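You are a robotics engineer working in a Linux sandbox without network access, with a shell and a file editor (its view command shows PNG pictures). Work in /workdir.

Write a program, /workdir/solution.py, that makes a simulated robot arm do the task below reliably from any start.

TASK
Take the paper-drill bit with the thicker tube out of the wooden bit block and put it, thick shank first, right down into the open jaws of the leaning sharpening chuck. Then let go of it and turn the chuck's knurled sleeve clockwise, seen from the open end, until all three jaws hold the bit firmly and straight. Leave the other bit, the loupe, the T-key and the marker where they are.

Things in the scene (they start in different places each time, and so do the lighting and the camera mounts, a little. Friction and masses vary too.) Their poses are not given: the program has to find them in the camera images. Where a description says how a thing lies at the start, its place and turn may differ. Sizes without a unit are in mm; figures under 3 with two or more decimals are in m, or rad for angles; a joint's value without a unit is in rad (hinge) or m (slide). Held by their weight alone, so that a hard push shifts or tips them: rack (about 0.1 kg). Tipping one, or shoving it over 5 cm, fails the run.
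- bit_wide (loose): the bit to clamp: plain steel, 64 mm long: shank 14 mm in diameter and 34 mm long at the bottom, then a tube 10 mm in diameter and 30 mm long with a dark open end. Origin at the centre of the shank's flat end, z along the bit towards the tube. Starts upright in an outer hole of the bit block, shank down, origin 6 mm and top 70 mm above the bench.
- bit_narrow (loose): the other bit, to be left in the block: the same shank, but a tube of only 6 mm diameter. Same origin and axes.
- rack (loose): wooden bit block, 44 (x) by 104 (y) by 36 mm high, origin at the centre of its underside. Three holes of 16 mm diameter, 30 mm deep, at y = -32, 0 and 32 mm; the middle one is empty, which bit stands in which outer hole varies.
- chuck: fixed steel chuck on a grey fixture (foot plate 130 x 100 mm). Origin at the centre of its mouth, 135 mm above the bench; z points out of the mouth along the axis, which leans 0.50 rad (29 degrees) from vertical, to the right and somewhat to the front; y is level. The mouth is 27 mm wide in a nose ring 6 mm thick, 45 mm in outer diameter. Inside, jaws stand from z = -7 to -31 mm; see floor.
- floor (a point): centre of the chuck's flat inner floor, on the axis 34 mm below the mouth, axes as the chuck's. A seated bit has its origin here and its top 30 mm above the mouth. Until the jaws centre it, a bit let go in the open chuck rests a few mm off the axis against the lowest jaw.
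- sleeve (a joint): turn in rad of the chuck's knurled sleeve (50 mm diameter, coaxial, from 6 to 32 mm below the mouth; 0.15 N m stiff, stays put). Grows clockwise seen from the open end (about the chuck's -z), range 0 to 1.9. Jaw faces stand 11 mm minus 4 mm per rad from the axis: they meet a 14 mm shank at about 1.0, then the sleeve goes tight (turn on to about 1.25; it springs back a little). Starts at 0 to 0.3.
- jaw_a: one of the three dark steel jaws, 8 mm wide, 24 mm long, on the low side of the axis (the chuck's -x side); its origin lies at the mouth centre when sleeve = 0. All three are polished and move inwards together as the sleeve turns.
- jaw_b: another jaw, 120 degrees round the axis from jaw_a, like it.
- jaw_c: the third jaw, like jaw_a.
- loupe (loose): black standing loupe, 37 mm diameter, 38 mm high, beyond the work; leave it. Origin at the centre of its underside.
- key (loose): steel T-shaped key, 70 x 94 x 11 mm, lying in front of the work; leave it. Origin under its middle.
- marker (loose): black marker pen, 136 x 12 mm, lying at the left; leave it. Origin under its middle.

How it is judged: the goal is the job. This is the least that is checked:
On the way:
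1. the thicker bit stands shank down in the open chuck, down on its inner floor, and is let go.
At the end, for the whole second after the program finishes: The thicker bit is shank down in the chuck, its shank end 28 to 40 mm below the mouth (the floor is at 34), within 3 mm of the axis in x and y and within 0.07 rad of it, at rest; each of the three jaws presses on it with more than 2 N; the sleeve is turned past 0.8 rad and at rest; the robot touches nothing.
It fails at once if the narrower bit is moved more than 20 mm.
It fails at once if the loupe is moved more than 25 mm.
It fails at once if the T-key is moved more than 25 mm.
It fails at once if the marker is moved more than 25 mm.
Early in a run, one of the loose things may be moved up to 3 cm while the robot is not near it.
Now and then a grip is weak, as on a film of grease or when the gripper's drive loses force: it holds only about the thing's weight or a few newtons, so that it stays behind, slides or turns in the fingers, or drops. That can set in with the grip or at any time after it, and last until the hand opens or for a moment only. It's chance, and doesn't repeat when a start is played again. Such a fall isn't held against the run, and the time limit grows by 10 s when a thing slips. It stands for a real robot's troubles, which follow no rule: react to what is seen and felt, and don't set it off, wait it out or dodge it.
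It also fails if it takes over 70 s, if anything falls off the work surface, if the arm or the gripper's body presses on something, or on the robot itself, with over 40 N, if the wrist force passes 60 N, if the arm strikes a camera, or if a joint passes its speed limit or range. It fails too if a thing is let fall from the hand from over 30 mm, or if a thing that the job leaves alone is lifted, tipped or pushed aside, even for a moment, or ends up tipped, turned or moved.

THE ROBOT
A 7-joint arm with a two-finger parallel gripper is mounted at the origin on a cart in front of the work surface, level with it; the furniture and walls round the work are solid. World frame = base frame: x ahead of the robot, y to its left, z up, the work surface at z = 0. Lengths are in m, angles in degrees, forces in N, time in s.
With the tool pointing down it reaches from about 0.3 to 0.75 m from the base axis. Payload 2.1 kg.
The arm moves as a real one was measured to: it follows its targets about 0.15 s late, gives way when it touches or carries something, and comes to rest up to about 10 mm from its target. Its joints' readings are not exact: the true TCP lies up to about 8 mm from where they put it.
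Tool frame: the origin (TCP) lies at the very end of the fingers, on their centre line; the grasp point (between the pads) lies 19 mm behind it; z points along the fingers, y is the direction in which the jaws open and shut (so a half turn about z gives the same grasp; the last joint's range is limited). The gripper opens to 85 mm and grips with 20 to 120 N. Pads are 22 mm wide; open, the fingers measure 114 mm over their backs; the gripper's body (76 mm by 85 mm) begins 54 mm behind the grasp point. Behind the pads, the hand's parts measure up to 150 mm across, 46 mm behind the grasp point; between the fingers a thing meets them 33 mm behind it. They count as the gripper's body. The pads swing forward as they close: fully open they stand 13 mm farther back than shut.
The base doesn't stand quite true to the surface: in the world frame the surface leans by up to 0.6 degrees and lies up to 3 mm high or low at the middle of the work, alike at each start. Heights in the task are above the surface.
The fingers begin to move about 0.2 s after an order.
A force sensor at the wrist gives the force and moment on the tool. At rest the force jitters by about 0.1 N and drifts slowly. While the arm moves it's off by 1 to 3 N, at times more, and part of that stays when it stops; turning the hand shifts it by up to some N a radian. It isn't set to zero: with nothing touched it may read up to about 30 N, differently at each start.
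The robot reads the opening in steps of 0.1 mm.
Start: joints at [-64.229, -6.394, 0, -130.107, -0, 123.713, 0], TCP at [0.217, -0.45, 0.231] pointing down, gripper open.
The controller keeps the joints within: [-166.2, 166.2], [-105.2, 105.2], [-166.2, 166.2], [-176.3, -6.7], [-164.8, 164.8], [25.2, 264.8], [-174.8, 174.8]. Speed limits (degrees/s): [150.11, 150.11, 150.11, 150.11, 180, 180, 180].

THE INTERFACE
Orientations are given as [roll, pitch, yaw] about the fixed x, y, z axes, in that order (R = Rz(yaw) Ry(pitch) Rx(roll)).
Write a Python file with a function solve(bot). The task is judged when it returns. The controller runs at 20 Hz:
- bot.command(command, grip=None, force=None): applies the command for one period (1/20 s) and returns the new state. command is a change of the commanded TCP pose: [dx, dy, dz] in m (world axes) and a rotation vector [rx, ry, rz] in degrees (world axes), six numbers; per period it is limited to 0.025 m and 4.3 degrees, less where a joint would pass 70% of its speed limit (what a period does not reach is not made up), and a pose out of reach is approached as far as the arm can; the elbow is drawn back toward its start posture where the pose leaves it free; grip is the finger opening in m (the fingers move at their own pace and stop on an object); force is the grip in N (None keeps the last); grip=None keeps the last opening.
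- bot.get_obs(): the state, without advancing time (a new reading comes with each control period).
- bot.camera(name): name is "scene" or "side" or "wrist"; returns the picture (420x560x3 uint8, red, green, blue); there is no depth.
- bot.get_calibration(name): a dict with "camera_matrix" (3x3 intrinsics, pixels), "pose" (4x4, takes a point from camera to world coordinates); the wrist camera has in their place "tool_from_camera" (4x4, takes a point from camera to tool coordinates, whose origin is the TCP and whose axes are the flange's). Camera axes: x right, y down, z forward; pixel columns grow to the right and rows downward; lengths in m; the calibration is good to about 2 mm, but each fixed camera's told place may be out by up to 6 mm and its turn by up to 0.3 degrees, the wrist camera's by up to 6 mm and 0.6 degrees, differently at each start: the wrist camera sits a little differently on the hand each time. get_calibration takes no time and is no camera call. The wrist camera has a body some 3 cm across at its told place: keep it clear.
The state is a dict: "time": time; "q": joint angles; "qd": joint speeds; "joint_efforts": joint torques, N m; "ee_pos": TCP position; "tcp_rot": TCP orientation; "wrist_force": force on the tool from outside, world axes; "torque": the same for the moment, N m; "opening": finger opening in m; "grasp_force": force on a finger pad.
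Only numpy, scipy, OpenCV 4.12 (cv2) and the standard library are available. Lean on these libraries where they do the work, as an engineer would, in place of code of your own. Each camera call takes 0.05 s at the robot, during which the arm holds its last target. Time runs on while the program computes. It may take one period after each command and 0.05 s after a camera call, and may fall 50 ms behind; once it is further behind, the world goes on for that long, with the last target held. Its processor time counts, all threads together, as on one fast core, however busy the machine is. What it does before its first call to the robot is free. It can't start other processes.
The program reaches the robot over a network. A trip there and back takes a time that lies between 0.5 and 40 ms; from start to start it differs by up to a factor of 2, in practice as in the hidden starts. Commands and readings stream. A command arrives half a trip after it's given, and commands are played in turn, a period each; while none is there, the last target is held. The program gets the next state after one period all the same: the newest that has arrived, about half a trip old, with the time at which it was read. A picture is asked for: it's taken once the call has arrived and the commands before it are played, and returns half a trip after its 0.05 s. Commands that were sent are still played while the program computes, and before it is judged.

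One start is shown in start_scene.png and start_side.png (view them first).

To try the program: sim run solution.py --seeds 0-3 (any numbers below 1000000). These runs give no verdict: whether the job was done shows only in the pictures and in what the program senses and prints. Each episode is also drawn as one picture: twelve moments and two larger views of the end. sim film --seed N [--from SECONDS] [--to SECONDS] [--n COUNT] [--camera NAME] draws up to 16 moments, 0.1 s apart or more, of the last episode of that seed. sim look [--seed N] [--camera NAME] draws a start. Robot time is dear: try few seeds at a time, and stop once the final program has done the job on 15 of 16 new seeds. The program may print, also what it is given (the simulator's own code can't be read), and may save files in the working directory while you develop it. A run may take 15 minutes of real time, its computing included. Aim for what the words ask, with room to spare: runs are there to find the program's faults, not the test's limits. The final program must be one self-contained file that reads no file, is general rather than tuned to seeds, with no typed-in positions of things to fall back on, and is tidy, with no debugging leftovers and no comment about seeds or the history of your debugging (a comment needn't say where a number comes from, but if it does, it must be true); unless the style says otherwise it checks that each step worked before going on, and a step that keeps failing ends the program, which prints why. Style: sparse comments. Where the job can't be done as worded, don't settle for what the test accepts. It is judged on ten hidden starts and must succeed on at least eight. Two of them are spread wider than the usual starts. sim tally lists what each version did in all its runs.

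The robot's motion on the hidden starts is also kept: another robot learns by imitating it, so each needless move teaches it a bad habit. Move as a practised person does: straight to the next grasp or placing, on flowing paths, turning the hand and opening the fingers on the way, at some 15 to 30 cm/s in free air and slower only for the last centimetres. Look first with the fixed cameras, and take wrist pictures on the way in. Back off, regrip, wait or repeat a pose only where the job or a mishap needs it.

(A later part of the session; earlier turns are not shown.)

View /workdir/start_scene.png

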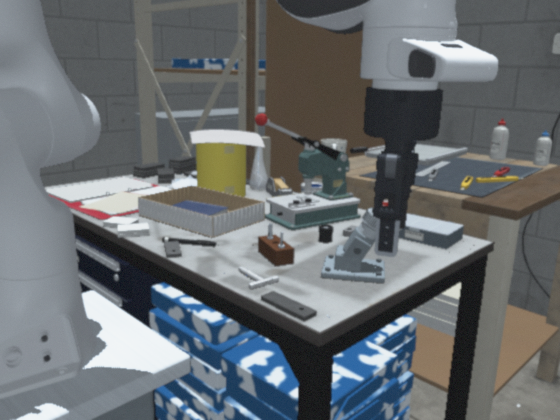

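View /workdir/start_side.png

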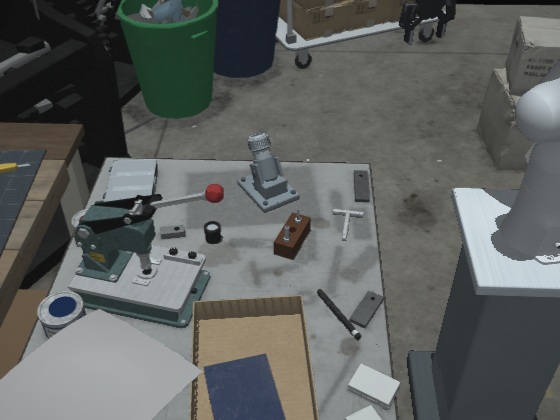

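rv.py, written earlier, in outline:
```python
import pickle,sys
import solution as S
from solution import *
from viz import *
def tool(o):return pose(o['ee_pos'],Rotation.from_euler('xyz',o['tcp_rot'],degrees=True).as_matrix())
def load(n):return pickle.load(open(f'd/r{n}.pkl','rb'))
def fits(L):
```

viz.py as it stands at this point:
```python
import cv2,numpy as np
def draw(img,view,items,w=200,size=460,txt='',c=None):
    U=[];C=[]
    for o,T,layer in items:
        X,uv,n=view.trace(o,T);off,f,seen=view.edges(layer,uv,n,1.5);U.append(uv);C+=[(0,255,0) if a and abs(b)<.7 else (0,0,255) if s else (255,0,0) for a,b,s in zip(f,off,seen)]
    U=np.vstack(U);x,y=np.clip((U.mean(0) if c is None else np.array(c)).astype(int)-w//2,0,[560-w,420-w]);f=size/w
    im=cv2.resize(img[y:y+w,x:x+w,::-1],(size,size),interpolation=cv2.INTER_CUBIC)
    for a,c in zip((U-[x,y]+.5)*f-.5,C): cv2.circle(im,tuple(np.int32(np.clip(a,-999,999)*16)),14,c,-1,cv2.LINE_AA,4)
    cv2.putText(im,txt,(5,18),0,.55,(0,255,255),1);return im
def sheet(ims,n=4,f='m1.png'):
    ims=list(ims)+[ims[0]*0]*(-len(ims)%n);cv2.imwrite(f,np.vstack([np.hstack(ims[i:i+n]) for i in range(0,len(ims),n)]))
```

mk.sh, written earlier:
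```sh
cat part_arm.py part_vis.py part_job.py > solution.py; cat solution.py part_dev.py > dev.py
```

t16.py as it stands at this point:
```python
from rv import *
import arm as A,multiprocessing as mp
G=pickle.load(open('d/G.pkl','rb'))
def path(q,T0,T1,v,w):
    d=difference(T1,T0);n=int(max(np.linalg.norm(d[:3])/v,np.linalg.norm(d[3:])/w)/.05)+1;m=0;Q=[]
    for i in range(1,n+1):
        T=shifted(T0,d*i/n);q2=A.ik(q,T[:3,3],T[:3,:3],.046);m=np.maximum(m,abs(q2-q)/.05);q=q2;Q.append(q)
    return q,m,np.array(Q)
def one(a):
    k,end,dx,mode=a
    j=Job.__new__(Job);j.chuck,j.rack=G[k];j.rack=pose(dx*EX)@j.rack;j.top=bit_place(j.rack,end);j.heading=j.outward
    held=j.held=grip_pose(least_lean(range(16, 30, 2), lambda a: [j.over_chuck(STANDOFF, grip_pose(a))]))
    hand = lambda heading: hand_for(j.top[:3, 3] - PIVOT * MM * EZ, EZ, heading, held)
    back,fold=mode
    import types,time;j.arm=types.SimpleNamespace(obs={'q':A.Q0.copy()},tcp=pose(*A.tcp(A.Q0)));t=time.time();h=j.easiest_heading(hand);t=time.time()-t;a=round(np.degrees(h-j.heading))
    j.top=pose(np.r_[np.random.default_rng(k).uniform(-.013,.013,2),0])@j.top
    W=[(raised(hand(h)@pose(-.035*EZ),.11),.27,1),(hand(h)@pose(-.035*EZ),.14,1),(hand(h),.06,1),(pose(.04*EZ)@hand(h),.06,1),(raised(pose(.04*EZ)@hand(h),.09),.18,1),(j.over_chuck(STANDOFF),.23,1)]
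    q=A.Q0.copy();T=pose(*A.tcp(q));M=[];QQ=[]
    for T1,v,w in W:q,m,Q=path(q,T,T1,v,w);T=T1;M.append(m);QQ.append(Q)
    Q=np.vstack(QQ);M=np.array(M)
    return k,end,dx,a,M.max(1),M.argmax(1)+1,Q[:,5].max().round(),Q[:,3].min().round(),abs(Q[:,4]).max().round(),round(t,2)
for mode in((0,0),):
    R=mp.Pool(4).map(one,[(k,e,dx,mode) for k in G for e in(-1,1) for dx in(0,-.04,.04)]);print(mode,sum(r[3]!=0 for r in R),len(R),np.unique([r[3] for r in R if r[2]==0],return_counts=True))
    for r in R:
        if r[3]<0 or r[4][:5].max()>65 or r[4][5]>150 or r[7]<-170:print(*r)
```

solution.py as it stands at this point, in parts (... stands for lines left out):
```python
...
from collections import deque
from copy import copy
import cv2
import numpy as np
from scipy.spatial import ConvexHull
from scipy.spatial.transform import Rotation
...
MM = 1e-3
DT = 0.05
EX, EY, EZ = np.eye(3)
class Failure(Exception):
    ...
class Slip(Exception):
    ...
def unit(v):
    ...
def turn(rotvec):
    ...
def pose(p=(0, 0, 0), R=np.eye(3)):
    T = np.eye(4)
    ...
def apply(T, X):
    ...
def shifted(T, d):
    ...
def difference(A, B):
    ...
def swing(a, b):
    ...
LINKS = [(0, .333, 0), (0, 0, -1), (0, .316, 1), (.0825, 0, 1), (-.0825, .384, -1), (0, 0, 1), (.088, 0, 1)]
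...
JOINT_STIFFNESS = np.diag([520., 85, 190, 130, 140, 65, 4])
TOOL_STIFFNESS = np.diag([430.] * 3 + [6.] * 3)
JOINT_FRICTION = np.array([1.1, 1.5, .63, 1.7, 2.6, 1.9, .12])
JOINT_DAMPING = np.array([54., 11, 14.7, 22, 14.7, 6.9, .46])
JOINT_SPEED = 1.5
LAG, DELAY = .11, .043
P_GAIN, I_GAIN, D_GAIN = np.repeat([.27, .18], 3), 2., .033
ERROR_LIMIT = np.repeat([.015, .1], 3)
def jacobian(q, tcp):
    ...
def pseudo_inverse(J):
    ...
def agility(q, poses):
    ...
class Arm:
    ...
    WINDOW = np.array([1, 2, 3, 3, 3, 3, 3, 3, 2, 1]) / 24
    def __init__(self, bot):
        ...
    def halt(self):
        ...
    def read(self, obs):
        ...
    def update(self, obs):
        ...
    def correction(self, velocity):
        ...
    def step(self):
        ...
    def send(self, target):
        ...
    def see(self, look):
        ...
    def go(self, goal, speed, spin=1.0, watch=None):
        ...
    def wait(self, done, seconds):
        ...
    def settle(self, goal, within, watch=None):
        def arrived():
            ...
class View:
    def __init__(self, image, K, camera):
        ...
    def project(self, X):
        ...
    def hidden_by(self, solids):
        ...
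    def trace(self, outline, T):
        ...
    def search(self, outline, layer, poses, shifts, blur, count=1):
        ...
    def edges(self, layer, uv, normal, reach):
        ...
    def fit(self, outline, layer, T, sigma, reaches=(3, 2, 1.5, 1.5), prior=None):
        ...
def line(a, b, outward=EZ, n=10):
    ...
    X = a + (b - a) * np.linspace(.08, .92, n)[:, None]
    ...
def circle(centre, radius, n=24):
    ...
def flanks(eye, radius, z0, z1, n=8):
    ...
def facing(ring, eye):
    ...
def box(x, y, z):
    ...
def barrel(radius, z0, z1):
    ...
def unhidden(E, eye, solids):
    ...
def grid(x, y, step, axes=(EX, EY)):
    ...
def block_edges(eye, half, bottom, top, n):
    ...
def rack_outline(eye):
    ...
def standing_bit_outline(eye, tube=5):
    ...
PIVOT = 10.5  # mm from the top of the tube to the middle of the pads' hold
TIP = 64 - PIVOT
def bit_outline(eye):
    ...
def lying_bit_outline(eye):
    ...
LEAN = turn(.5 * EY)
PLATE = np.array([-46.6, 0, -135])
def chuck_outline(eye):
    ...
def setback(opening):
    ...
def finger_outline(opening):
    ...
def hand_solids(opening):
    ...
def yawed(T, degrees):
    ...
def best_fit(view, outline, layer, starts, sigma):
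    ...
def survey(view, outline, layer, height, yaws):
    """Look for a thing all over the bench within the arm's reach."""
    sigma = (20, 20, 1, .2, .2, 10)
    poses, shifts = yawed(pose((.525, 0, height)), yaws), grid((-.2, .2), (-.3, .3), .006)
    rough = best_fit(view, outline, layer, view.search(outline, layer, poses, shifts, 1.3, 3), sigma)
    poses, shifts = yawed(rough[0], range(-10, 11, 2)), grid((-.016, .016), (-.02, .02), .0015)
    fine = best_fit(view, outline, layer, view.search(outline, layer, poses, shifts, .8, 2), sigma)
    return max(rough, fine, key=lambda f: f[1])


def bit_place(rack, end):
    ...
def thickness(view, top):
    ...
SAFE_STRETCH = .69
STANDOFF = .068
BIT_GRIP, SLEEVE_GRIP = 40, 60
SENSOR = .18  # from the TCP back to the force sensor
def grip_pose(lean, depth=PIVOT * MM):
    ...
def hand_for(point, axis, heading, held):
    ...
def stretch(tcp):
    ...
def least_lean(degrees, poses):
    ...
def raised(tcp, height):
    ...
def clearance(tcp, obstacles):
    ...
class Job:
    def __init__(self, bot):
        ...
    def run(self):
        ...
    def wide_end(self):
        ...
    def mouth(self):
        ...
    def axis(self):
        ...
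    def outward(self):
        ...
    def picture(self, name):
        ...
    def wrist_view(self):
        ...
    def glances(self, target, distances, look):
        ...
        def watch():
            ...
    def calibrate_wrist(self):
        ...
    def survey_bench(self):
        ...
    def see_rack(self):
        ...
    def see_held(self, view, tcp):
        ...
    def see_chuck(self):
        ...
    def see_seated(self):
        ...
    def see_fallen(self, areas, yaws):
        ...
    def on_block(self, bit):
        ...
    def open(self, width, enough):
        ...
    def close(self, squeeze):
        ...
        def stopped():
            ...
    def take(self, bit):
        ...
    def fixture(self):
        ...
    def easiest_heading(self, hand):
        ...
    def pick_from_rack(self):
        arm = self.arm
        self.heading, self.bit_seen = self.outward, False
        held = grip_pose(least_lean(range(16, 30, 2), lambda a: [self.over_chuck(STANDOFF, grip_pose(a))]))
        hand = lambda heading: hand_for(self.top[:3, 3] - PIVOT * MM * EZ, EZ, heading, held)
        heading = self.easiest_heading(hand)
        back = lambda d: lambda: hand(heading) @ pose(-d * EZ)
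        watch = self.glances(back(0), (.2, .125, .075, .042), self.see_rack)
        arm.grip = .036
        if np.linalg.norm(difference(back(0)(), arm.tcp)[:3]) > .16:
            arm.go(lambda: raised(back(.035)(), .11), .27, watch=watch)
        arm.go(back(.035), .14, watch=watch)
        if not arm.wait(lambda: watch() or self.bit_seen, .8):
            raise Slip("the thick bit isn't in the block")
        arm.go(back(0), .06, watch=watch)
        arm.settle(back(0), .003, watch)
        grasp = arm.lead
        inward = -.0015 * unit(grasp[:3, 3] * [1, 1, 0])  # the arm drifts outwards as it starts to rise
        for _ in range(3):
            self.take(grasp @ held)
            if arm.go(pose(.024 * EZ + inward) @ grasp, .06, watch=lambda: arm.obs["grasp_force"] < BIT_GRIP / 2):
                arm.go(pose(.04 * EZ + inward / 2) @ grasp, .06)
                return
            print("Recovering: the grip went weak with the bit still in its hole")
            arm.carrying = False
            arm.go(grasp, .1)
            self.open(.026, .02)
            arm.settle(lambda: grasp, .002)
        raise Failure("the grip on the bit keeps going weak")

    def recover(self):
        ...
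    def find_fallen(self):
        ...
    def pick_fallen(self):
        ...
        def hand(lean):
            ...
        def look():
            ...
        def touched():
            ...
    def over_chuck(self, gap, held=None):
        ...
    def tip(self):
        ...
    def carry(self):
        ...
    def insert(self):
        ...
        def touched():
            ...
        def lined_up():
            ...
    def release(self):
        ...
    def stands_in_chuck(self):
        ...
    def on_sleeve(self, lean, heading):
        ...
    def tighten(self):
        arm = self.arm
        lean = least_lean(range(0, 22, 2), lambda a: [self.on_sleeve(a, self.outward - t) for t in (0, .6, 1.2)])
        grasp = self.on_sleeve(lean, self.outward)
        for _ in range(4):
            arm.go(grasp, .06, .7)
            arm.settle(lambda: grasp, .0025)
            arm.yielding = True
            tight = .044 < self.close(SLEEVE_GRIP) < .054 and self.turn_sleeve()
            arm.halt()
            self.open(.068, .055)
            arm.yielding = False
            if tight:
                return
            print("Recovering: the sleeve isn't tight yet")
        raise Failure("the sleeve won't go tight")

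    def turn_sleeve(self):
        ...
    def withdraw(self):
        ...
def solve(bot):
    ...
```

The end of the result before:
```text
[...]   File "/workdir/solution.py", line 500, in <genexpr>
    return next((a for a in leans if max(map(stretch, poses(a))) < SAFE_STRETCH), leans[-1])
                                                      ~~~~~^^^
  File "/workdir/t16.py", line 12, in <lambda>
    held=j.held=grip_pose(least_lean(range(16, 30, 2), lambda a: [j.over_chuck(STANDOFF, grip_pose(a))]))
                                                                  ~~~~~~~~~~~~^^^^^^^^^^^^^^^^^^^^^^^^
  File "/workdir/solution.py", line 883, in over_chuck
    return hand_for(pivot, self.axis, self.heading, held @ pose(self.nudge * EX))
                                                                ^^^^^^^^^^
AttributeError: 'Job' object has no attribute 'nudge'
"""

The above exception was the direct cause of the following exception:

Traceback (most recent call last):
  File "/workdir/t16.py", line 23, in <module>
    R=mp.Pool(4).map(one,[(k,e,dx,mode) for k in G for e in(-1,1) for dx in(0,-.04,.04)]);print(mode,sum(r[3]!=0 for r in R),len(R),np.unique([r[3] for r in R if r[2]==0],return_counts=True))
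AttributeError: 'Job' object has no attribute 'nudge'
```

```bash
cd /workdir && sed -i 's/j=Job.__new__(Job);/j=Job.__new__(Job);j.nudge=0;/' t16.py; OMP_NUM_THREADS=1 python3 t16.py
```

```text
(0, 0) 147 360 (array([-80,   0,  20,  40,  60,  80]), array([ 1, 69, 12, 30,  7,  1]))
19 -1 0 -80 [ 53.27  18.70   9.88   7.60  19.75 117.14] [7 3 3 5 6 7] 143.0 -148.0 35.0 0.57
19 -1 -0.04 -100 [ 61.99  19.07  11.17   7.83  20.40 109.16] [7 3 3 5 6 7] 142.0 -148.0 33.0 1.19
22 -1 -0.04 -80 [ 59.83  21.54  14.08  11.93  23.82 117.00] [7 5 3 5 5 7] 148.0 -151.0 39.0 0.5
45 -1 0 20 [ 37.76  35.53  12.61  14.37  40.21 150.24] [7 5 5 5 5 4] 168.0 -152.0 58.0 0.11
45 -1 0.04 -40 [ 56.92  50.93  14.27  19.15  49.26 184.54] [5 5 3 5 5 4] 167.0 -154.0 62.0 0.37
```

```bash
cd /workdir && sed -i 's/least_lean(range(16, 30, 2)/least_lean(range(16, 40, 2)/; s/least_lean(range(0, 22, 2)/least_lean(range(0, 30, 2)/' part_job.py && sed -i 's/grid((-.2, .2), (-.3, .3), .006)/grid((-.2, .24), (-.3, .3), .006)/' part_vis.py && sh mk.sh && python3 - <<'E'
from rv import *
G=pickle.load(open('d/G.pkl','rb'))
M=np.array([[*G[k][0][:2,3],*G[k][1][:2,3]] for k in G])*1e3;print(M.min(0),M.max(0))
for k in G:
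    j=Job.__new__(Job);j.nudge=0;r=[]
    for dx in(0,.03):
        j.chuck=pose(dx*EX)@G[k][0];j.heading=j.outward
        a=least_lean(range(16, 40, 2), lambda a: [j.over_chuck(STANDOFF, grip_pose(a))]);P=lambda a: [j.on_sleeve(a, j.outward - t) for t in (0, .6, 1.2)];b=least_lean(range(0,30,2),P)
        r+=[np.degrees(a),stretch(j.over_chuck(STANDOFF, grip_pose(a)))*1e3,np.degrees(b),max(map(stretch,P(b)))*1e3]
    if r[0]>21:print(k,np.array(r))
E
sed -n '/^# -* the job/,$p' solution.py; awk 'length>120' solution.py; python3 -m pyflakes solution.py
```

```text
[ 463.1 -190.0  432.3  -19.0] [700.8  30.5 639.7 173.6]
0 [ 24.0 683.5  10.0 688.4  30.0 683.1  18.0 689.2]
8 [ 24.0 682.8  10.0 687.0  30.0 681.7  18.0 687.2]
45 [ 22.0 688.2   8.0 688.6  28.0 688.2  16.0 690.0]
52 [ 24.0 683.0  12.0 683.9  30.0 682.8  20.0 684.8]
57 [ 24.0 684.5  10.0 689.5  30.0 683.7  18.0 689.8]
# ---------------------------------------------------------------- the job

class Job:
    def __init__(self, bot):
        self.bot, self.arm = bot, Arm(bot)
        wrist = bot.get_calibration("wrist")
        self.K, self.mount = wrist["camera_matrix"], wrist["tool_from_camera"]
        self.held = self.gripped = self.fallen = self.off_centre = None
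        self.bit_seen = self.chuck_seen = False
        self.nudge = 0

    def run(self):
        self.calibrate_wrist()
        self.survey_bench()
        fetch = self.pick_from_rack
        for _ in range(5):
            try:
                fetch()
                self.carry()
                self.insert()
                self.release()
                break
            except Slip as mishap:
                print("Recovering:", mishap)
                fetch = self.recover()
                if fetch is None:
                    break
        else:
            raise Failure("the bit keeps getting away")
        self.tighten()
        self.withdraw()

    @property
    def wide_end(self):
        return 2 * self.votes.argmax() - 1

    @property
    def mouth(self):
        return self.chuck[:3, 3]

    @property
    def axis(self):
        return self.chuck[:3, :3] @ LEAN[:, 2]

    @property
    def outward(self):
        """The hand's heading at the chuck: the sleeve's turn then swings it past the line from the base."""
        return np.arctan2(self.mouth[1], self.mouth[0]) + np.radians(20)

    # seeing

    def picture(self, name):
        image = self.bot.camera(name)
        self.arm.update(self.bot.get_obs())
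        return image

    def wrist_view(self):
        """A wrist picture, the same with the hand masked out, and the hand's pose."""
        tcp, opening = self.arm.tcp, self.arm.obs["opening"]
        view = View(self.picture("wrist"), self.K, tcp @ self.mount)
        return view, view.hidden_by([apply(tcp, X) for X in hand_solids(opening)]), tcp

    def glances(self, target, distances, look):
        """A watcher that looks each time the hand comes within one more of these distances of its target."""
        due = list(distances)

        def watch():
            gap = np.linalg.norm(target()[:3, 3] - self.arm.tcp[:3, 3])
            if due and gap < due[0] and not self.arm.look:
                due[:] = [d for d in due if d < gap]
                self.arm.look = look()
        return watch

    def calibrate_wrist(self):
        """Find where the camera really sits from how it sees the pads."""
        view = View(self.picture("wrist"), self.K, self.mount)
        outline = lambda eye: finger_outline(self.arm.obs["opening"])
        starts = view.search(outline, "all", [pose(z * EZ) for z in (-.005, 0, .005)],
                             grid((-.008, .008), (-.008, .008), .001), 1.5, 3)
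        fits = [view.fit(outline, "all", T, (5, 5, 5, .3, .3, .5), (4, 3, 2, 1.5, 1.5), np.eye(4)) for T in starts]
        tool, support = max(fits, key=lambda f: f[1])
        if support < .5:
            raise Failure("the wrist camera can't make out the fingers")
        self.mount = np.linalg.inv(tool) @ self.mount

    def survey_bench(self):
        side = self.bot.get_calibration("side")
        view = View(self.picture("side"), side["camera_matrix"], side["pose"])
        self.chuck, chuck_support = survey(view, chuck_outline, "all", .135, range(-126, 0, 8))
        self.rack, rack_support = survey(view, rack_outline, "wood", .036, range(-90, 90, 10))
        if chuck_support < .4 or rack_support < .5:
            raise Failure("the chuck or the bit block isn't to be seen")
        self.upright = self.chuck[:3, :3]
        self.votes = np.array([thickness(view, bit_place(self.rack, end)) for end in (-1, 1)]) / 3
        self.top = bit_place(self.rack, self.wide_end)

    def see_rack(self):
        _, view, _ = self.wrist_view()
        yield
        level = pose(self.rack[:3, 3], swing(self.rack[:3, 2], EZ) @ self.rack[:3, :3])
        start, = view.search(rack_outline, "wood", yawed(level, range(-18, 19, 6)),
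                             grid((-.044, .044), (-.044, .044), .004), 3)
        rack, support = view.fit(rack_outline, "wood", start, (20, 20, 8, .5, .5, 10), (6, 4, 2, 1.5))
        if support > .5:
            yield
            self.rack = rack
            self.votes += [thickness(view, bit_place(rack, end)) for end in (-1, 1)]
            self.top, support = view.fit(standing_bit_outline, "all", bit_place(rack, self.wide_end),
                                         (1, 1, .3, .7, .7, 1))
            self.bit_seen = support > .45

    def see_held(self, view, tcp):
        """Measure the bit in the fingers; if it has slid or turned, search for it."""
        sigma = (1, .3, 1, .3, 1.5, .1)
        bit, support = view.fit(bit_outline, "all", tcp @ self.held, sigma, prior=tcp @ self.gripped)
        if support < .62:
            yield
            starts = [tcp @ self.gripped @ pose(R=turn(a * EY)) for a in np.radians(range(-48, 49, 6))]
            start, = view.search(bit_outline, "all", starts,
                                 grid((-.006, .006), (-.022, .012), .0012, starts[8][:3, [0, 2]].T), 1.3)
            yield
            moved, better = view.fit(bit_outline, "all", start, (2, .3, 2, .3, 3, .1))
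            if better < max(.6, support + .15):
                return
            bit, self.gripped = moved, np.linalg.inv(tcp) @ moved
        self.held = np.linalg.inv(tcp) @ bit

    def see_chuck(self):
        whole, past_hand, tcp = self.wrist_view()
        if self.held is not None:
            yield from self.see_held(whole, tcp)
            bit = apply(tcp @ self.held, barrel(7, -TIP, PIVOT))
        else:
            bit = apply(self.chuck @ pose(R=LEAN), barrel(6, -10, 30))
        yield
        view = past_hand.hidden_by([bit])
        start, sigma = pose(self.mouth, self.upright), (10, 10, 10, .7, .7, 3)
        chuck, support = view.fit(chuck_outline, "all", start, sigma, (4, 3, 2, 1.5)) if self.chuck_seen else (None, 0)
        if support < .62:
            start, = view.search(chuck_outline, "all", yawed(start, (-4, 0, 4)),
                                 grid((-.018, .018), (-.018, .018), .0015, view.camera[:3, :2].T), 2)
            yield
            chuck, support = max((chuck, support), view.fit(chuck_outline, "all", start, sigma, (4, 3, 2, 1.5)),
                                 key=lambda f: f[1])
        ray = unit(chuck[:3, 3] - view.camera[:3, 3])
        if ray @ self.axis > -.4:  # from the side, a groove of the sleeve can pass for its edge
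            for start in [pose(chuck[:3, 3] + depth * ray, self.upright) for depth in (-.014, -.009, -.004, .004)]:
                yield
                start, = view.search(chuck_outline, "all", [start],
                                     grid((-.004, .004), (-.004, .004), .0005, view.camera[:3, :2].T), 1)
                chuck, support = max((chuck, support), view.fit(chuck_outline, "all", start, sigma, (3, 2, 1.5)),
                                     key=lambda f: f[1])
        if support > (.55 if self.chuck_seen else .42):
            self.chuck, self.chuck_seen = chuck, True
            if support > .62 and ray @ self.axis < -.4:
                self.upright = swing(chuck[:3, 2], EZ) @ chuck[:3, :3]
        return past_hand

    def see_seated(self):
        """Find how far off the axis the top of the bit is, if the bit stands in the chuck."""
        view = yield from self.see_chuck()
        yield
        frame = self.chuck @ pose(R=LEAN)
        starts = view.search(standing_bit_outline, "all", [frame @ pose(z * EZ) for z in (.029, .031)],
                             grid((-.006, .006), (-.006, .006), .0007, frame[:3, :2].T), .8, 2)
        top, support = best_fit(view, standing_bit_outline, "all", starts, (1.5, 1.5, 1, 2, 2, .1))
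        self.bit_seen, self.off_centre = support > .48, np.hypot(*apply(np.linalg.inv(frame), top[:3, 3])[:2])

    def see_fallen(self, areas, yaws):
        """Look for the lying bit in level squares (centre, half width); its steel is bluer than the bench."""
        _, view, _ = self.wrist_view()
        view = view.hidden_by([apply(self.chuck @ pose(R=LEAN), barrel(30, -90, 0))])
        fits = []
        for centre, half in areas:
            yield
            lying = [T @ pose(R=turn(np.pi / 2 * EY)) for T in yawed(pose(centre), yaws)]
            shifts = grid((-half, half), (-half, half), .002 + half / 110)
            for start in view.search(lying_bit_outline, "steel", lying, shifts, 2, len(yaws) // 6 + 1):
                bit, support = view.fit(lying_bit_outline, "steel", start, (.4, 10, 10, 8, 2, .1), (4, 3, 2, 2))
                supported = self.on_block(bit) or bit[2, 3] < self.rack[2, 3] - .01
                if support > .7 and supported and np.hypot(*bit[:2, 3]) < .78:
                    fits.append((support + .2 * self.on_block(bit), bit))
        self.bit_seen = bool(fits)
        if fits:
            self.fallen = max(fits, key=lambda f: f[0])[1]

    def on_block(self, bit):
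        x, y, z = apply(np.linalg.inv(self.rack) @ bit, -.032 * EZ)
        return abs(x) < .024 and abs(y) < .054 and z > -.005

    # fetching the bit

    def open(self, width, enough):
        self.arm.grip = width
        if not self.arm.wait(lambda: self.arm.obs["opening"] > enough, 1.5):
            raise Failure("the fingers won't open")

    def close(self, squeeze):
        """Shut the fingers, once more if the grip comes out weak; gives the opening."""
        arm = self.arm

        def stopped():
            openings.append(arm.obs["opening"])
            return len(openings) > 2 and openings[0] - openings[-1] > .003 and openings[-2] - openings[-1] < .0005
        for again in (False, True):
            if again:
                print("Recovering: weak grip")
                self.open(arm.obs["opening"] + .014, arm.obs["opening"] + .01)
                arm.wait(lambda: False, .1)
            arm.grip, arm.squeeze, openings = 0., squeeze, []
            arm.wait(stopped, 1.5)
            if arm.obs["opening"] < .002 or arm.wait(lambda: arm.obs["grasp_force"] > squeeze / 3, .2):
                break
        return arm.obs["opening"]

    def take(self, bit):
        opening = self.close(BIT_GRIP)
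        if not .0065 < opening < .0155:
            raise Slip(f"the fingers shut to {opening / MM:.1f} mm, which is not the thick tube")
        self.held = np.linalg.inv(self.arm.tcp) @ bit
        self.held[1, 3] = 0
        self.gripped, self.arm.carrying = self.held, True

    def fixture(self):
        """Balls (centre, radius) that cover the chuck and its stand."""
        balls = [(self.mouth - self.axis * d, r) for d, r in ((.018, .03), (.05, .027), (.08, .037))]
        return balls + [(apply(self.chuck, np.array([x, y, -.113])), .018)
                        for x in (-.074, -.046) for y in (-.02, 0, .02)]

    def easiest_heading(self, hand):
        """The least turn of the hand that keeps it off the fixture and the arm away from its singular postures."""
        costs = {}
        for heading in self.heading + np.radians((0, 20, 40, -20, 60, -40, 80, -60, -80, -100)):
            grasp = hand(heading)
            above = raised(grasp, .14)
            free = agility(self.arm.obs["q"], [self.arm.tcp, above, grasp, above])
            costs[heading] = max(0, .08 - free) + 2 * max(0, .033 - clearance(grasp, self.fixture()))
            if costs[heading] == 0:
                break
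        return min(costs, key=costs.get)

    def pick_from_rack(self):
        arm = self.arm
        self.heading, self.bit_seen = self.outward, False
        held = grip_pose(least_lean(range(16, 40, 2), lambda a: [self.over_chuck(STANDOFF, grip_pose(a))]))
        hand = lambda heading: hand_for(self.top[:3, 3] - PIVOT * MM * EZ, EZ, heading, held)
        heading = self.easiest_heading(hand)
        back = lambda d: lambda: hand(heading) @ pose(-d * EZ)
        watch = self.glances(back(0), (.2, .125, .075, .042), self.see_rack)
        arm.grip = .036
        if np.linalg.norm(difference(back(0)(), arm.tcp)[:3]) > .16:
            arm.go(lambda: raised(back(.035)(), .11), .27, watch=watch)
        arm.go(back(.035), .14, watch=watch)
        if not arm.wait(lambda: watch() or self.bit_seen, .8):
            raise Slip("the thick bit isn't in the block")
        arm.go(back(0), .06, watch=watch)
        arm.settle(back(0), .003, watch)
        grasp = arm.lead
        inward = -.0015 * unit(grasp[:3, 3] * [1, 1, 0])  # the arm drifts outwards as it starts to rise
        for _ in range(3):
            self.take(grasp @ held)
            if arm.go(pose(.024 * EZ + inward) @ grasp, .06, watch=lambda: arm.obs["grasp_force"] < BIT_GRIP / 2):
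                arm.go(pose(.04 * EZ + inward / 2) @ grasp, .06)
                return
            print("Recovering: the grip went weak with the bit still in its hole")
            arm.carrying = False
            arm.go(grasp, .1)
            self.open(.026, .02)
            arm.settle(lambda: grasp, .002)
        raise Failure("the grip on the bit keeps going weak")

    def recover(self):
        """Find where the bit has got to; gives the way to fetch it, or None if it has dropped into the chuck."""
        arm = self.arm
        over_mouth = self.held is not None and self.tip()[0] < .03 and self.tip()[1] < .01
        over_hole = np.linalg.norm((arm.tcp[:3, 3] - self.top[:3, 3])[:2]) < .04
        self.held, self.bit_seen, arm.carrying, arm.look = None, False, False, None
        if over_mouth:
            arm.halt()
            self.open(.068, .05)
            if self.stands_in_chuck():
                return None
        elif over_hole:
            self.open(.036, .02)
            above = arm.lead @ pose(-max(0, self.top[2, 3] + .025 - arm.lead[2, 3]) * EZ)
            arm.go(above, .1)
            arm.settle(lambda: above, .005)
            arm.see(self.see_rack())
            if self.bit_seen:
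                return self.pick_from_rack
        return self.pick_fallen

    def find_fallen(self):
        """Look down from above where the bit was lost, then from nearer the base and from further out."""
        arm = self.arm
        lost, level = arm.tcp[:3, 3], self.rack[2, 3] - .029
        arm.grip = .085
        arm.go(arm.lead @ pose(-max(0, .2 - arm.lead[2, 3]) * EZ), .2)
        for dx, dy in ((0, -.02), (-.13, -.08), (.11, -.08)):
            x, y = np.clip(lost[0] + dx, .38, .66), min(lost[1] + dy, .08)
            overhead = hand_for((x, y, .24), EZ, np.arctan2(y, x), grip_pose(0, 0))
            arm.go(overhead, .25)
            arm.settle(lambda: overhead, .006)
            arm.see(self.see_fallen([((x, y, level), .22), (self.rack[:3, 3] + .007 * EZ, .07)], range(0, 360, 10)))
            if self.bit_seen:
                return overhead
        raise Failure("the bit has fallen and isn't to be seen")

    def pick_fallen(self):
        """Take the lying bit across its tube; it then goes into the chuck with the hand at its side."""
        arm = self.arm
        overhead = self.find_fallen()
        facing_out = np.arctan2(overhead[1, 0], overhead[0, 0])

        def hand(lean):
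            along = np.arctan2(self.fallen[1, 2], self.fallen[0, 2])
            twist = np.clip((along - facing_out + np.pi) % (2 * np.pi) - np.pi, -2.75, 2.75)
            frame = pose(self.fallen[:3, 3], turn((facing_out + twist) * EZ) @ turn(np.pi / 2 * EY))
            return frame @ np.linalg.inv(grip_pose(lean, .003))

        def look():
            along = np.degrees(np.arctan2(self.fallen[1, 2], self.fallen[0, 2]))
            return self.see_fallen([(self.fallen[:3, 3], .025)], along + np.arange(-16, 17, 8))

        def touched():
            watch()
            forces.append(arm.obs["wrist_force"][2])
            return len(forces) > 2 and min(forces[-2:]) - np.median(forces[-24:]) > 3

        narrow = bit_place(self.rack, -self.wide_end)[:3, 3]
        obstacles = self.fixture() + [(narrow - z * EZ, .007) for z in (0, .014, .028)]
        if not self.on_block(self.fallen):
            obstacles += [(apply(self.rack, X), .012) for X in grid((-.01, .01), (-.04, .04), .02) - .012 * EZ]
        room = {a: clearance(hand(a), obstacles) for a in np.radians((72, 84, 62, 96))}
        lean = max(room, key=lambda a: min(room[a], .008))
        if room[lean] < -.004:
            raise Failure("the bit has fallen too close to the chuck or the block to be picked up")
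        back = lambda d: lambda: hand(lean) @ pose(-d * EZ)
        forces, watch = [], self.glances(back(0), (.13, .08, .045), look)
        arm.grip = .021
        arm.go(back(.2), .25, 1.2)
        arm.go(back(.06), .14, watch=watch)
        arm.settle(back(.06), .025, watch)
        if not self.bit_seen:
            raise Slip("the bit isn't where it seemed to lie")
        if arm.go(back(.008), .06, watch=touched) and arm.go(back(-.005), .025, watch=touched):
            arm.wait(touched, .5)
        arm.halt()
        if arm.tcp[2, 3] > hand(lean)[2, 3] + .008:
            raise Failure("the fingers can't get down beside the fallen bit")
        arm.lead = pose(.0008 * EZ) @ arm.lead
        self.take(pose(self.fallen[:3, 3], arm.tcp[:3, :3] @ grip_pose(lean)[:3, :3]))
        self.heading = np.arctan2(self.chuck[1, 0], self.chuck[0, 0]) - np.radians(15)  # keeps the wrist bent
        arm.go(back(.03), .08)
        arm.go(back(.2), .2)
        if np.linalg.norm(difference(overhead, arm.lead)[3:]) > 1.5:
            arm.go(overhead, .2, 1.2)

    # placing it

    def over_chuck(self, gap, held=None):
        """The hand's pose with the shank's end this far above the mouth."""
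        held = self.held if held is None else held
        pivot = self.mouth + self.axis * (gap + TIP * MM)
        return hand_for(pivot, self.axis, self.heading, held @ pose(self.nudge * EX))

    def tip(self):
        """Height of the shank's end above the mouth, and its distance from the axis."""
        d = apply(self.arm.tcp @ self.held, self.nudge * EX - TIP * MM * EZ) - self.mouth
        return d @ self.axis, np.linalg.norm(np.cross(d, self.axis))

    def carry(self):
        arm = self.arm
        tip = apply(arm.lead @ self.held, -TIP * MM * EZ)
        height = max(.115, .19 - .27 * np.linalg.norm((self.mouth + STANDOFF * self.axis - tip)[:2]))
        arm.go(raised(arm.lead, max(0, height - tip[2])), .18)
        self.chuck_seen, self.nudge = False, 0
        watch = self.glances(lambda: self.over_chuck(0), (.11,), self.see_chuck)
        arm.go(lambda: self.over_chuck(STANDOFF), .23, watch=watch)

    def insert(self):
        arm = self.arm
        at = lambda gap: lambda: self.over_chuck(gap)

        def touched():
            watch()
            forces.append(arm.obs["wrist_force"] @ self.axis)
            return self.tip()[0] < .012 and len(forces) > 2 and min(forces[-2:]) - np.median(forces[-24:]) > 3

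        def lined_up():
            watch()
            arm.lead = self.over_chuck(.008)
            height, off_axis = self.tip()
            return self.chuck_seen and not arm.look and height < .04 and off_axis < .001 + .06 * height

        for nudge in (0, 0, .003, -.003):  # the camera is least sure of fore and aft
            self.nudge = nudge
            forces, watch = [], self.glances(at(0), (.06, .04, .02), self.see_chuck)
            arm.go(at(.008), .065, watch=watch)
            if arm.wait(lined_up, 2.) or self.chuck_seen and self.tip()[1] < .003:
                if arm.go(at(-.026), .05, watch=touched) and arm.go(at(-.039), .025, watch=touched):
                    arm.wait(touched, .5)
                arm.halt()
                if self.tip()[0] < -.026 and self.tip()[1] < .007:
                    return
                print("Recovering: the bit stopped short of the chuck's floor")
            else:
                print("Recovering: the bit isn't lined up with the chuck")
            arm.go(pose((.035 - self.tip()[0]) * self.axis) @ arm.lead, .06)
            arm.wait(lambda: self.tip()[0] > .025, 1.)
            self.chuck_seen = False
        raise Failure("the bit won't go down into the chuck")

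    def release(self):
        arm = self.arm
        sideways = -arm.tcp[:3, 2] @ self.axis < .7
        self.held, arm.carrying, arm.yielding = None, False, True
        self.open(.068, .05 if sideways else .014)
        arm.yielding = False
        if sideways and not self.stands_in_chuck():
            raise Slip("the bit isn't standing in the chuck")

    def stands_in_chuck(self):
        arm = self.arm
        above = hand_for(self.mouth + .025 * self.axis, self.axis, self.outward, grip_pose(np.radians(20), 0))
        arm.go(above, .1)
        arm.settle(lambda: above, .004)
        self.chuck_seen = False
        arm.see(self.see_seated())
        return self.bit_seen

    # clamping it

    def on_sleeve(self, lean, heading):
        return hand_for(self.mouth - .018 * self.axis, self.axis, heading, grip_pose(lean, 0))

    def tighten(self):
        arm = self.arm
        lean = least_lean(range(0, 30, 2), lambda a: [self.on_sleeve(a, self.outward - t) for t in (0, .6, 1.2)])
        grasp = self.on_sleeve(lean, self.outward)
        for _ in range(4):
            arm.go(grasp, .06, .7)
            arm.settle(lambda: grasp, .0025)
            arm.yielding = True
            tight = .044 < self.close(SLEEVE_GRIP) < .054 and self.turn_sleeve()
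            arm.halt()
            self.open(.068, .055)
            arm.yielding = False
            if tight:
                return
            print("Recovering: the sleeve isn't tight yet")
        raise Failure("the sleeve won't go tight")

    def turn_sleeve(self):
        """Turn clockwise until the moment climbs as it does a quarter radian after the jaws meet the shank."""
        arm = self.arm
        start, grasp, rest, history = arm.tcp, arm.lead, arm.obs["wrist_force"], []
        angle = turned = 0
        while turned < 1.45 and len(history) < 100 and arm.obs["grasp_force"] > SLEEVE_GRIP / 4:
            angle = min(angle + (.9 if angle < .8 else .5) * DT, 1.65)
            arm.lead = pose(self.mouth, turn(-angle * self.axis)) @ pose(-self.mouth) @ grasp
            arm.step()
            turned = difference(start, arm.tcp)[3:] @ self.axis
            lever = apply(arm.tcp, -SENSOR * EZ) - self.mouth
            moment = (arm.obs["torque"] + np.cross(lever, arm.obs["wrist_force"] - rest)) @ self.axis
            history.append((turned, moment))
            slack = min(m for t, m in history if t > turned - .5)
            if len(history) > 2 and min(m for _, m in history[-2:]) - slack > .6:
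                return True
        return False

    def withdraw(self):
        arm = self.arm
        away = pose(.055 * self.axis) @ arm.lead
        if stretch(away) > SAFE_STRETCH:
            away = pose(-.025 * unit(self.mouth * [1, 1, 0])) @ away
        arm.go(away, .13)
        arm.settle(lambda: away, .006)
        arm.see(self.see_seated())
        if not self.bit_seen or self.off_centre > .003:
            raise Failure("the sleeve is tight, but the bit doesn't look centred in the jaws")
        print("Done: the bit is clamped.")


def solve(bot):
    try:
        Job(bot).run()
    except Failure as reason:
        print("Stopped:", reason)
```

```bash
cd /workdir && sim run solution.py --seeds 100-103
```

```text
seed 100: ran (17.5 s, 0.71 s of it while the program computed)
  peaks (forces smoothed over 0.04 s; joint_speed as a share of its limit): {'wrist_N': 12.45, 'joint_speed': 0.36}
  printed:
    Done: the bit is clamped.
seed 101: ran (17.28 s, 1.06 s of it while the program computed)
  peaks (forces smoothed over 0.04 s; joint_speed as a share of its limit): {'wrist_N': 11.34, 'joint_speed': 0.3}
  printed:
    Done: the bit is clamped.
seed 102: ran (16.76 s, 0.87 s of it while the program computed)
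  peaks (forces smoothed over 0.04 s; joint_speed as a share of its limit): {'wrist_N': 12.26, 'joint_speed': 0.34}
  printed:
    Done: the bit is clamped.
seed 103: ran (16.32 s, 0.75 s of it while the program computed)
  peaks (forces smoothed over 0.04 s; joint_speed as a share of its limit): {'wrist_N': 12.12, 'joint_speed': 0.48}
  printed:
    Done: the bit is clamped.
seed 100 drawn, picture: /workdir/pics/film_31_100.png
seed 101 drawn, picture: /workdir/pics/film_31_101.png
seed 102 drawn, picture: /workdir/pics/film_31_102.png
seed 103 drawn, picture: /workdir/pics/film_31_103.png
4 run
```

View /workdir/pics/film_31_100.png

```bash
cd /workdir && sim tally | tail -2
```

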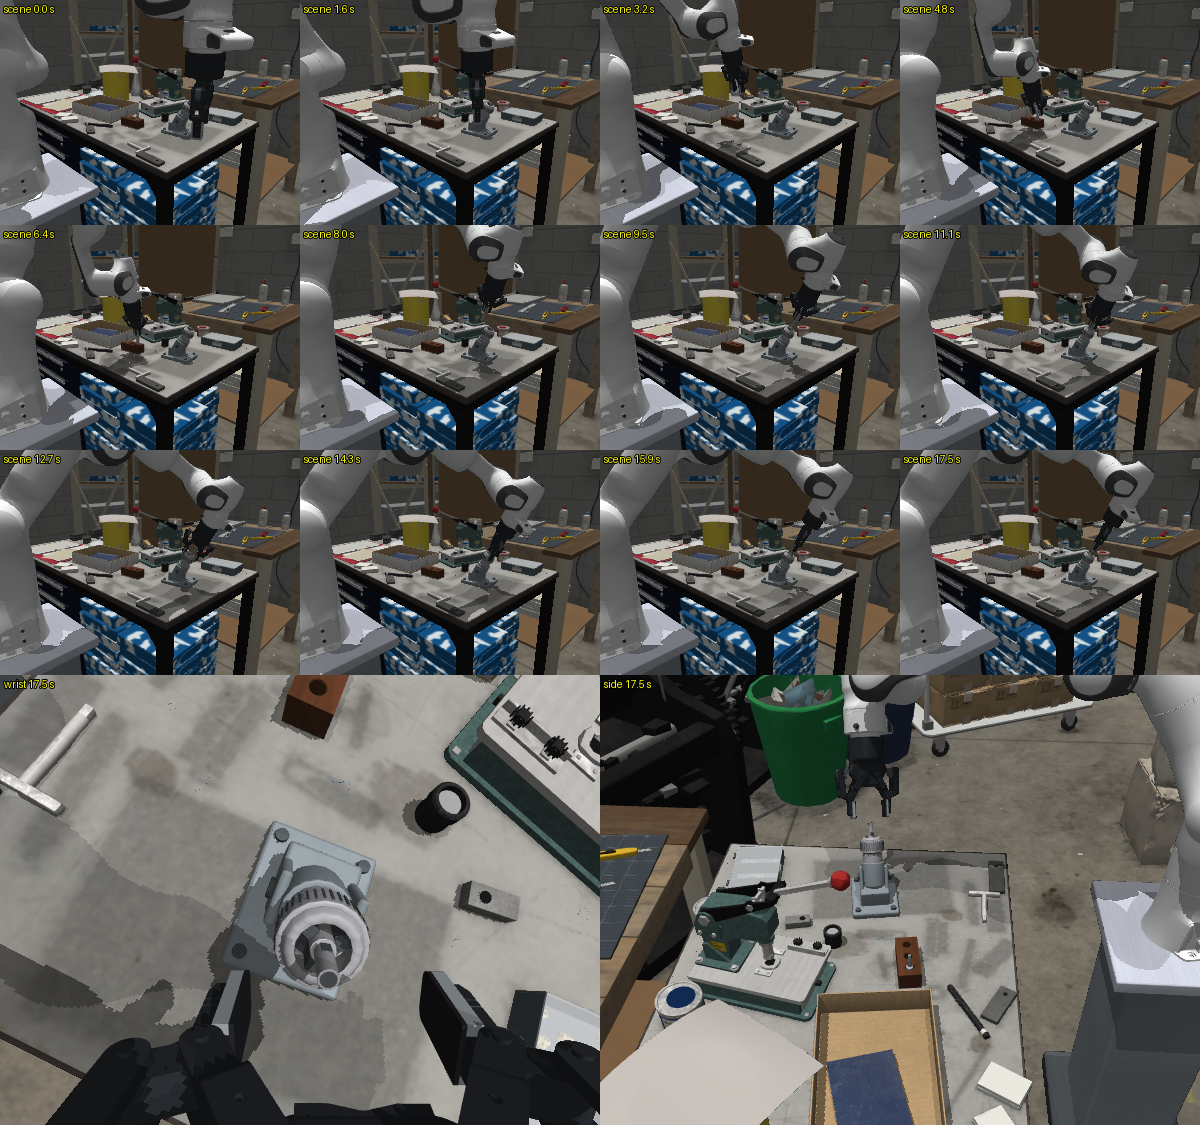

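```text
version 16, dev.py: 4 runs, on seeds 15,45,52,57; peak wrist force 12 N, highest fall 0 mm, largest shift of a thing to be left alone 4 mm
version 17, solution.py as it stands: 4 runs, on seeds 100-103; peak wrist force 12 N, highest fall 0 mm, largest shift of a thing to be left alone 3 mm
```

```bash
cd /workdir && sim run solution.py --seeds 104-109 | grep -v drawn; sim tally | tail -1
```

```text
seed 104: ran (17.01 s, 0.78 s of it while the program computed)
  peaks (forces smoothed over 0.04 s; joint_speed as a share of its limit): {'wrist_N': 9.62, 'joint_speed': 0.37}
  printed:
    Done: the bit is clamped.
seed 105: ran (17.85 s, 0.72 s of it while the program computed)
  peaks (forces smoothed over 0.04 s; joint_speed as a share of its limit): {'wrist_N': 11.64, 'joint_speed': 0.44}
  printed:
    Done: the bit is clamped.
seed 106: ran (15.94 s, 0.42 s of it while the program computed)
  peaks (forces smoothed over 0.04 s; joint_speed as a share of its limit): {'wrist_N': 11.75, 'joint_speed': 0.33}
  printed:
    Done: the bit is clamped.
seed 107: ran (18.1 s, 0.57 s of it while the program computed)
  peaks (forces smoothed over 0.04 s; joint_speed as a share of its limit): {'wrist_N': 9.53, 'joint_speed': 0.43}
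  printed:
    Recovering: the grip went weak with the bit still in its hole
    Done: the bit is clamped.
seed 108: ran (16.75 s, 0.67 s of it while the program computed)
  peaks (forces smoothed over 0.04 s; joint_speed as a share of its limit): {'wrist_N': 11.21, 'joint_speed': 0.43}
  printed:
    Done: the bit is clamped.
seed 109: ran (16.83 s, 0.35 s of it while the program computed)
  peaks (forces smoothed over 0.04 s; joint_speed as a share of its limit): {'wrist_N': 11.66, 'joint_speed': 0.38}
  printed:
    Done: the bit is clamped.
6 run
version 17, solution.py as it stands: 10 runs, on seeds 100-109; peak wrist force 12 N, highest fall 0 mm, largest shift of a thing to be left alone 3 mm
```

```bash
cd /workdir && sim run solution.py --seeds 110-115 | grep -v drawn; sim tally | tail -1; python3 - <<'E'
import cv2,glob,numpy as np
from viz import sheet
out=[]
for s in range(100,116):
    im=cv2.imread(sorted(glob.glob(f'pics/film_*_{s}.png'))[-1])
    a=im[800:1070,170:440].copy();b=cv2.resize(im[780:1050,760:1030],(270,270));cv2.putText(a,str(s),(4,18),0,.6,(0,255,255),2);out.append(np.hstack([a,b]))
sheet(out,3)
E
```

View /workdir/m1.png

```text
seed 110: ran (23.33 s, 0.89 s of it while the program computed)
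  peaks (forces smoothed over 0.04 s; joint_speed as a share of its limit): {'wrist_N': 1.54, 'joint_speed': 0.38}
  printed:
    Recovering: the bit isn't lined up with the chuck
    Recovering: the bit isn't lined up with the chuck
    Recovering: the bit isn't lined up with the chuck
    Recovering: the bit isn't lined up with the chuck
    Stopped: the bit won't go down into the chuck
seed 111: ran (17.02 s, 0.92 s of it while the program computed)
  peaks (forces smoothed over 0.04 s; joint_speed as a share of its limit): {'wrist_N': 10.77, 'joint_speed': 0.46}
  printed:
    Done: the bit is clamped.
seed 112: ran (17.67 s, 0.94 s of it while the program computed)
  peaks (forces smoothed over 0.04 s; joint_speed as a share of its limit): {'wrist_N': 12.66, 'joint_speed': 0.45}
  printed:
    Done: the bit is clamped.
seed 113: ran (17.87 s, 0.69 s of it while the program computed)
  peaks (forces smoothed over 0.04 s; joint_speed as a share of its limit): {'wrist_N': 11.54, 'joint_speed': 0.43}
  printed:
    Done: the bit is clamped.
seed 114: ran (17.41 s, 1.32 s of it while the program computed)
  peaks (forces smoothed over 0.04 s; joint_speed as a share of its limit): {'wrist_N': 12.46, 'joint_speed': 0.28}
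  printed:
    Done: the bit is clamped.
seed 115: ran (17.18 s, 0.31 s of it while the program computed)
  peaks (forces smoothed over 0.04 s; joint_speed as a share of its limit): {'wrist_N': 8.35, 'joint_speed': 0.46}
  printed:
    Done: the bit is clamped.
6 run
version 17, solution.py as it stands: 16 runs, on seeds 100-115; peak wrist force 13 N, highest fall 0 mm, largest shift of a thing to be left alone 3 mm
```

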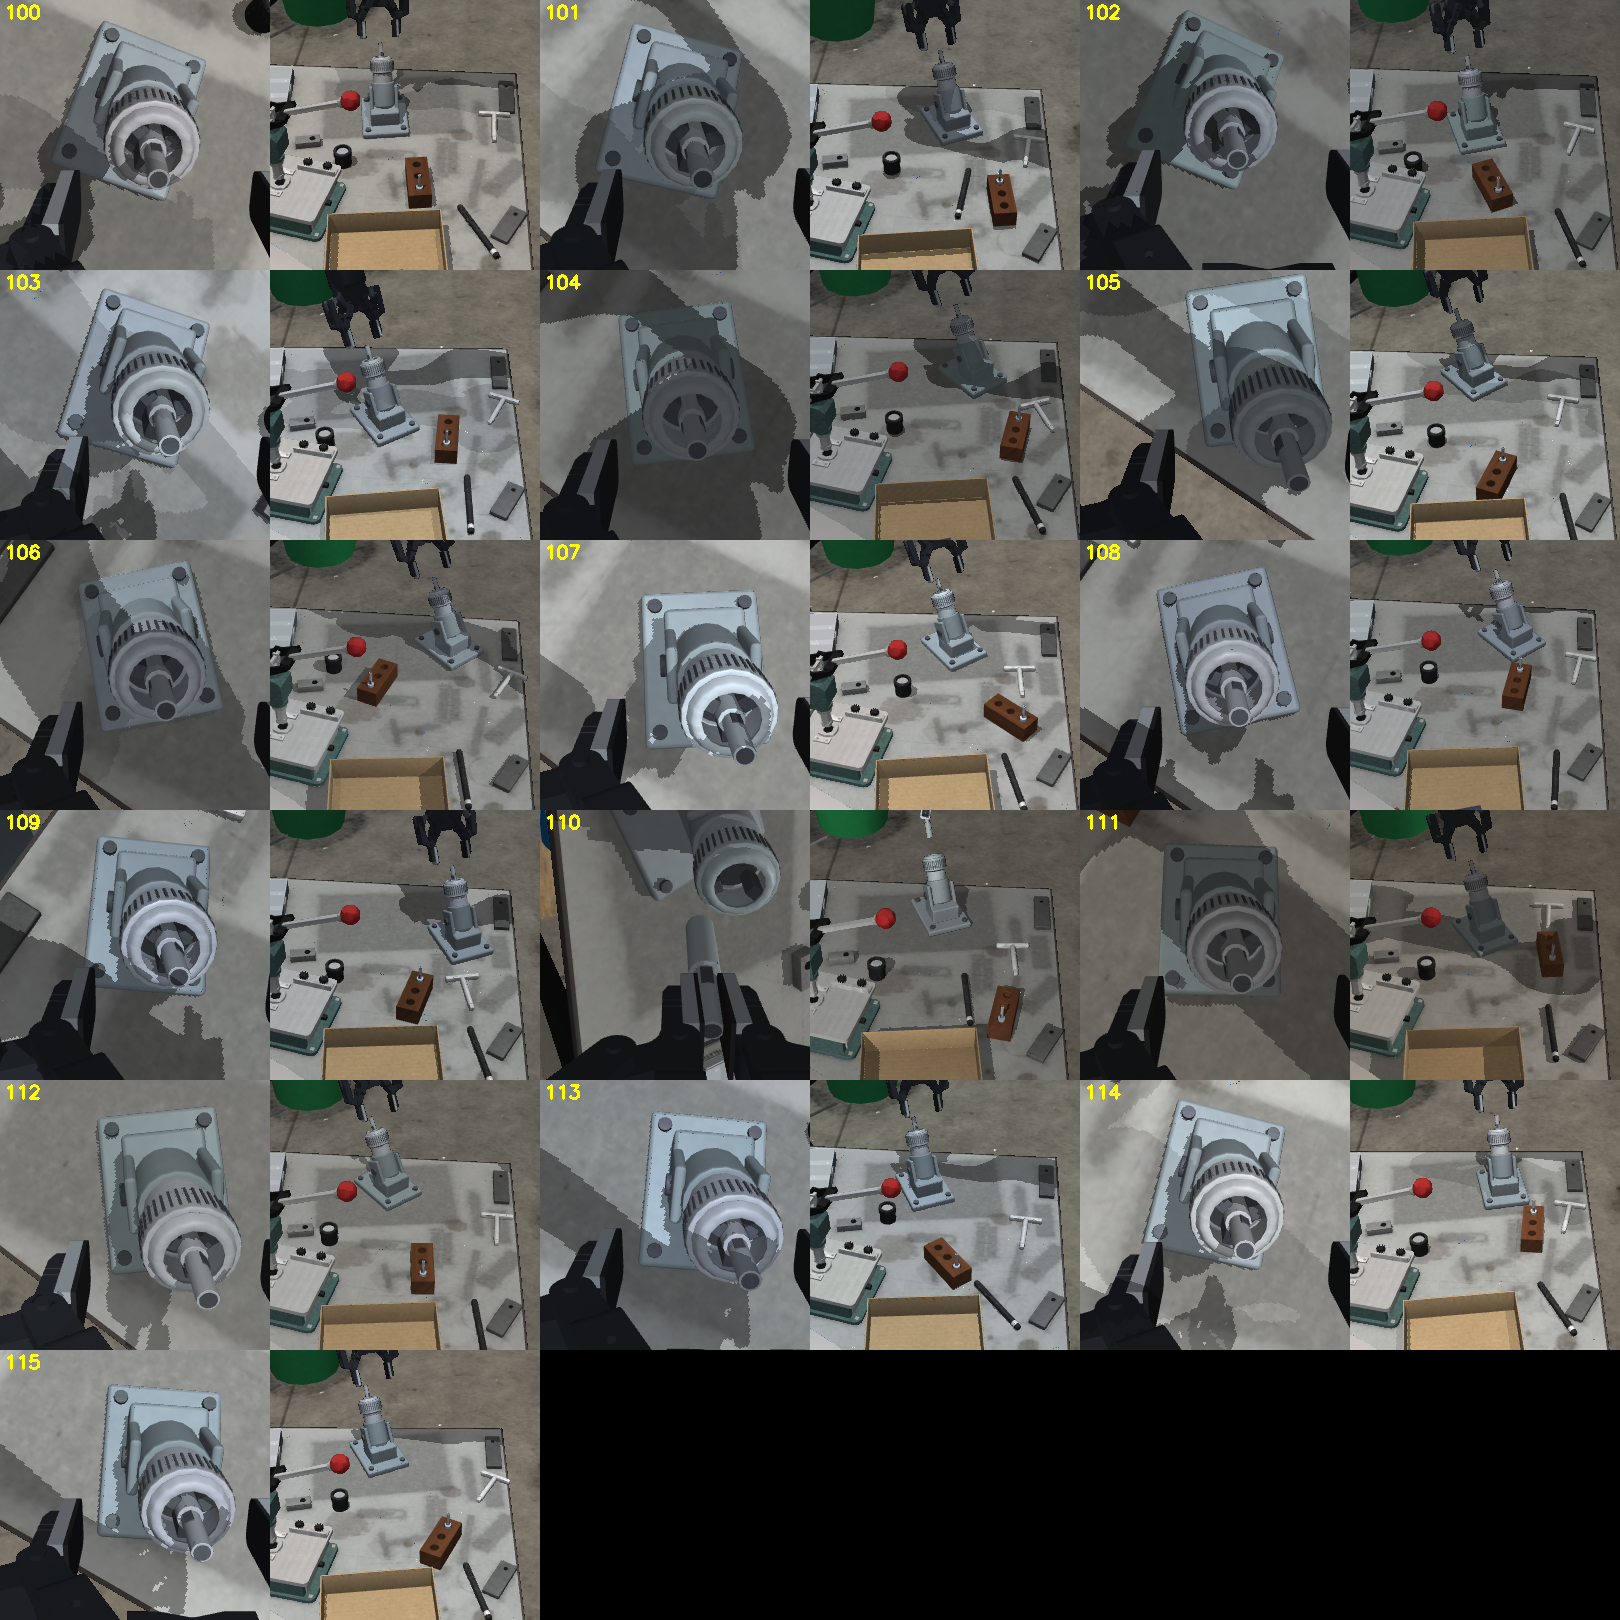

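```bash
cd /workdir && sim film --seed 110 --from 6.5 --to 11 --n 12 --camera wrist; sim tally | tail -2; cat part_arm.py part_vis.py part_job.py | cmp - solution.py && echo same; grep -n -i -e seed -e debug -e 'pickle' -e 'print(' solution.py
```

```text
picture: /workdir/pics/part_0_110.png
version 16, dev.py: 4 runs, on seeds 15,45,52,57; peak wrist force 12 N, highest fall 0 mm, largest shift of a thing to be left alone 4 mm
version 17, solution.py as it stands: 16 runs, on seeds 100-115; peak wrist force 13 N, highest fall 0 mm, largest shift of a thing to be left alone 3 mm
same
542:                print("Recovering:", mishap)
725:                print("Recovering: weak grip")
783:            print("Recovering: the grip went weak with the bit still in its hole")
924:                print("Recovering: the bit stopped short of the chuck's floor")
926:                print("Recovering: the bit isn't lined up with the chuck")
969:            print("Recovering: the sleeve isn't tight yet")
1000:        print("Done: the bit is clamped.")
1007:        print("Stopped:", reason)
```

View /workdir/pics/part_0_110.png

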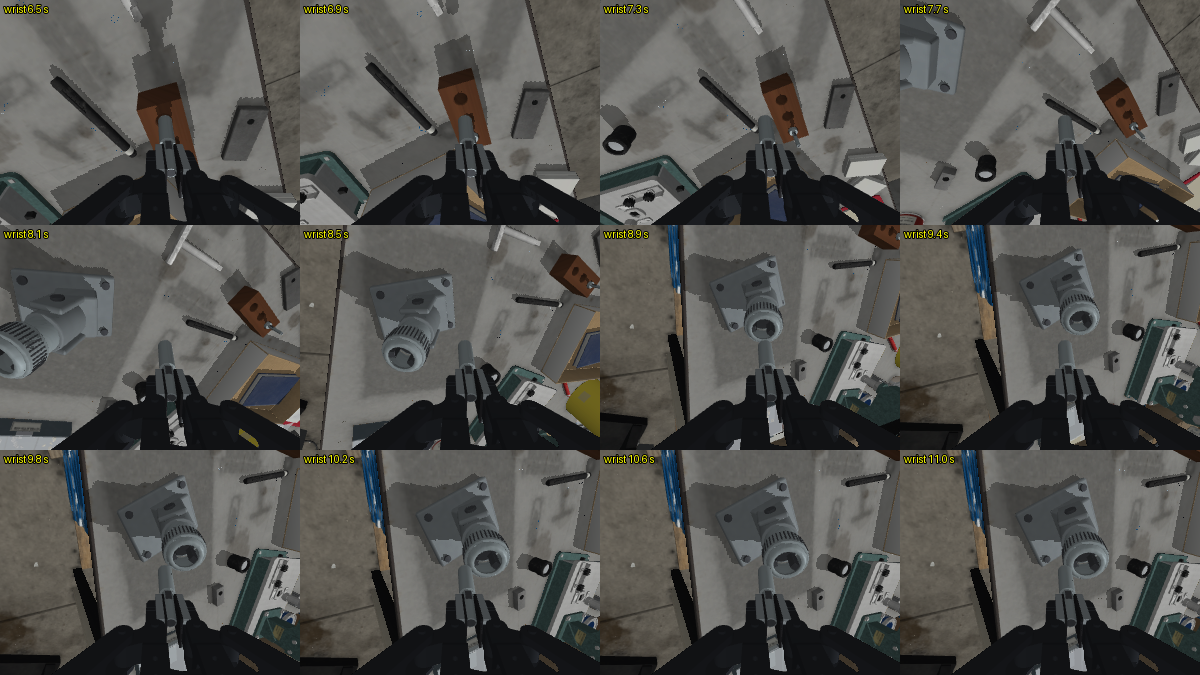

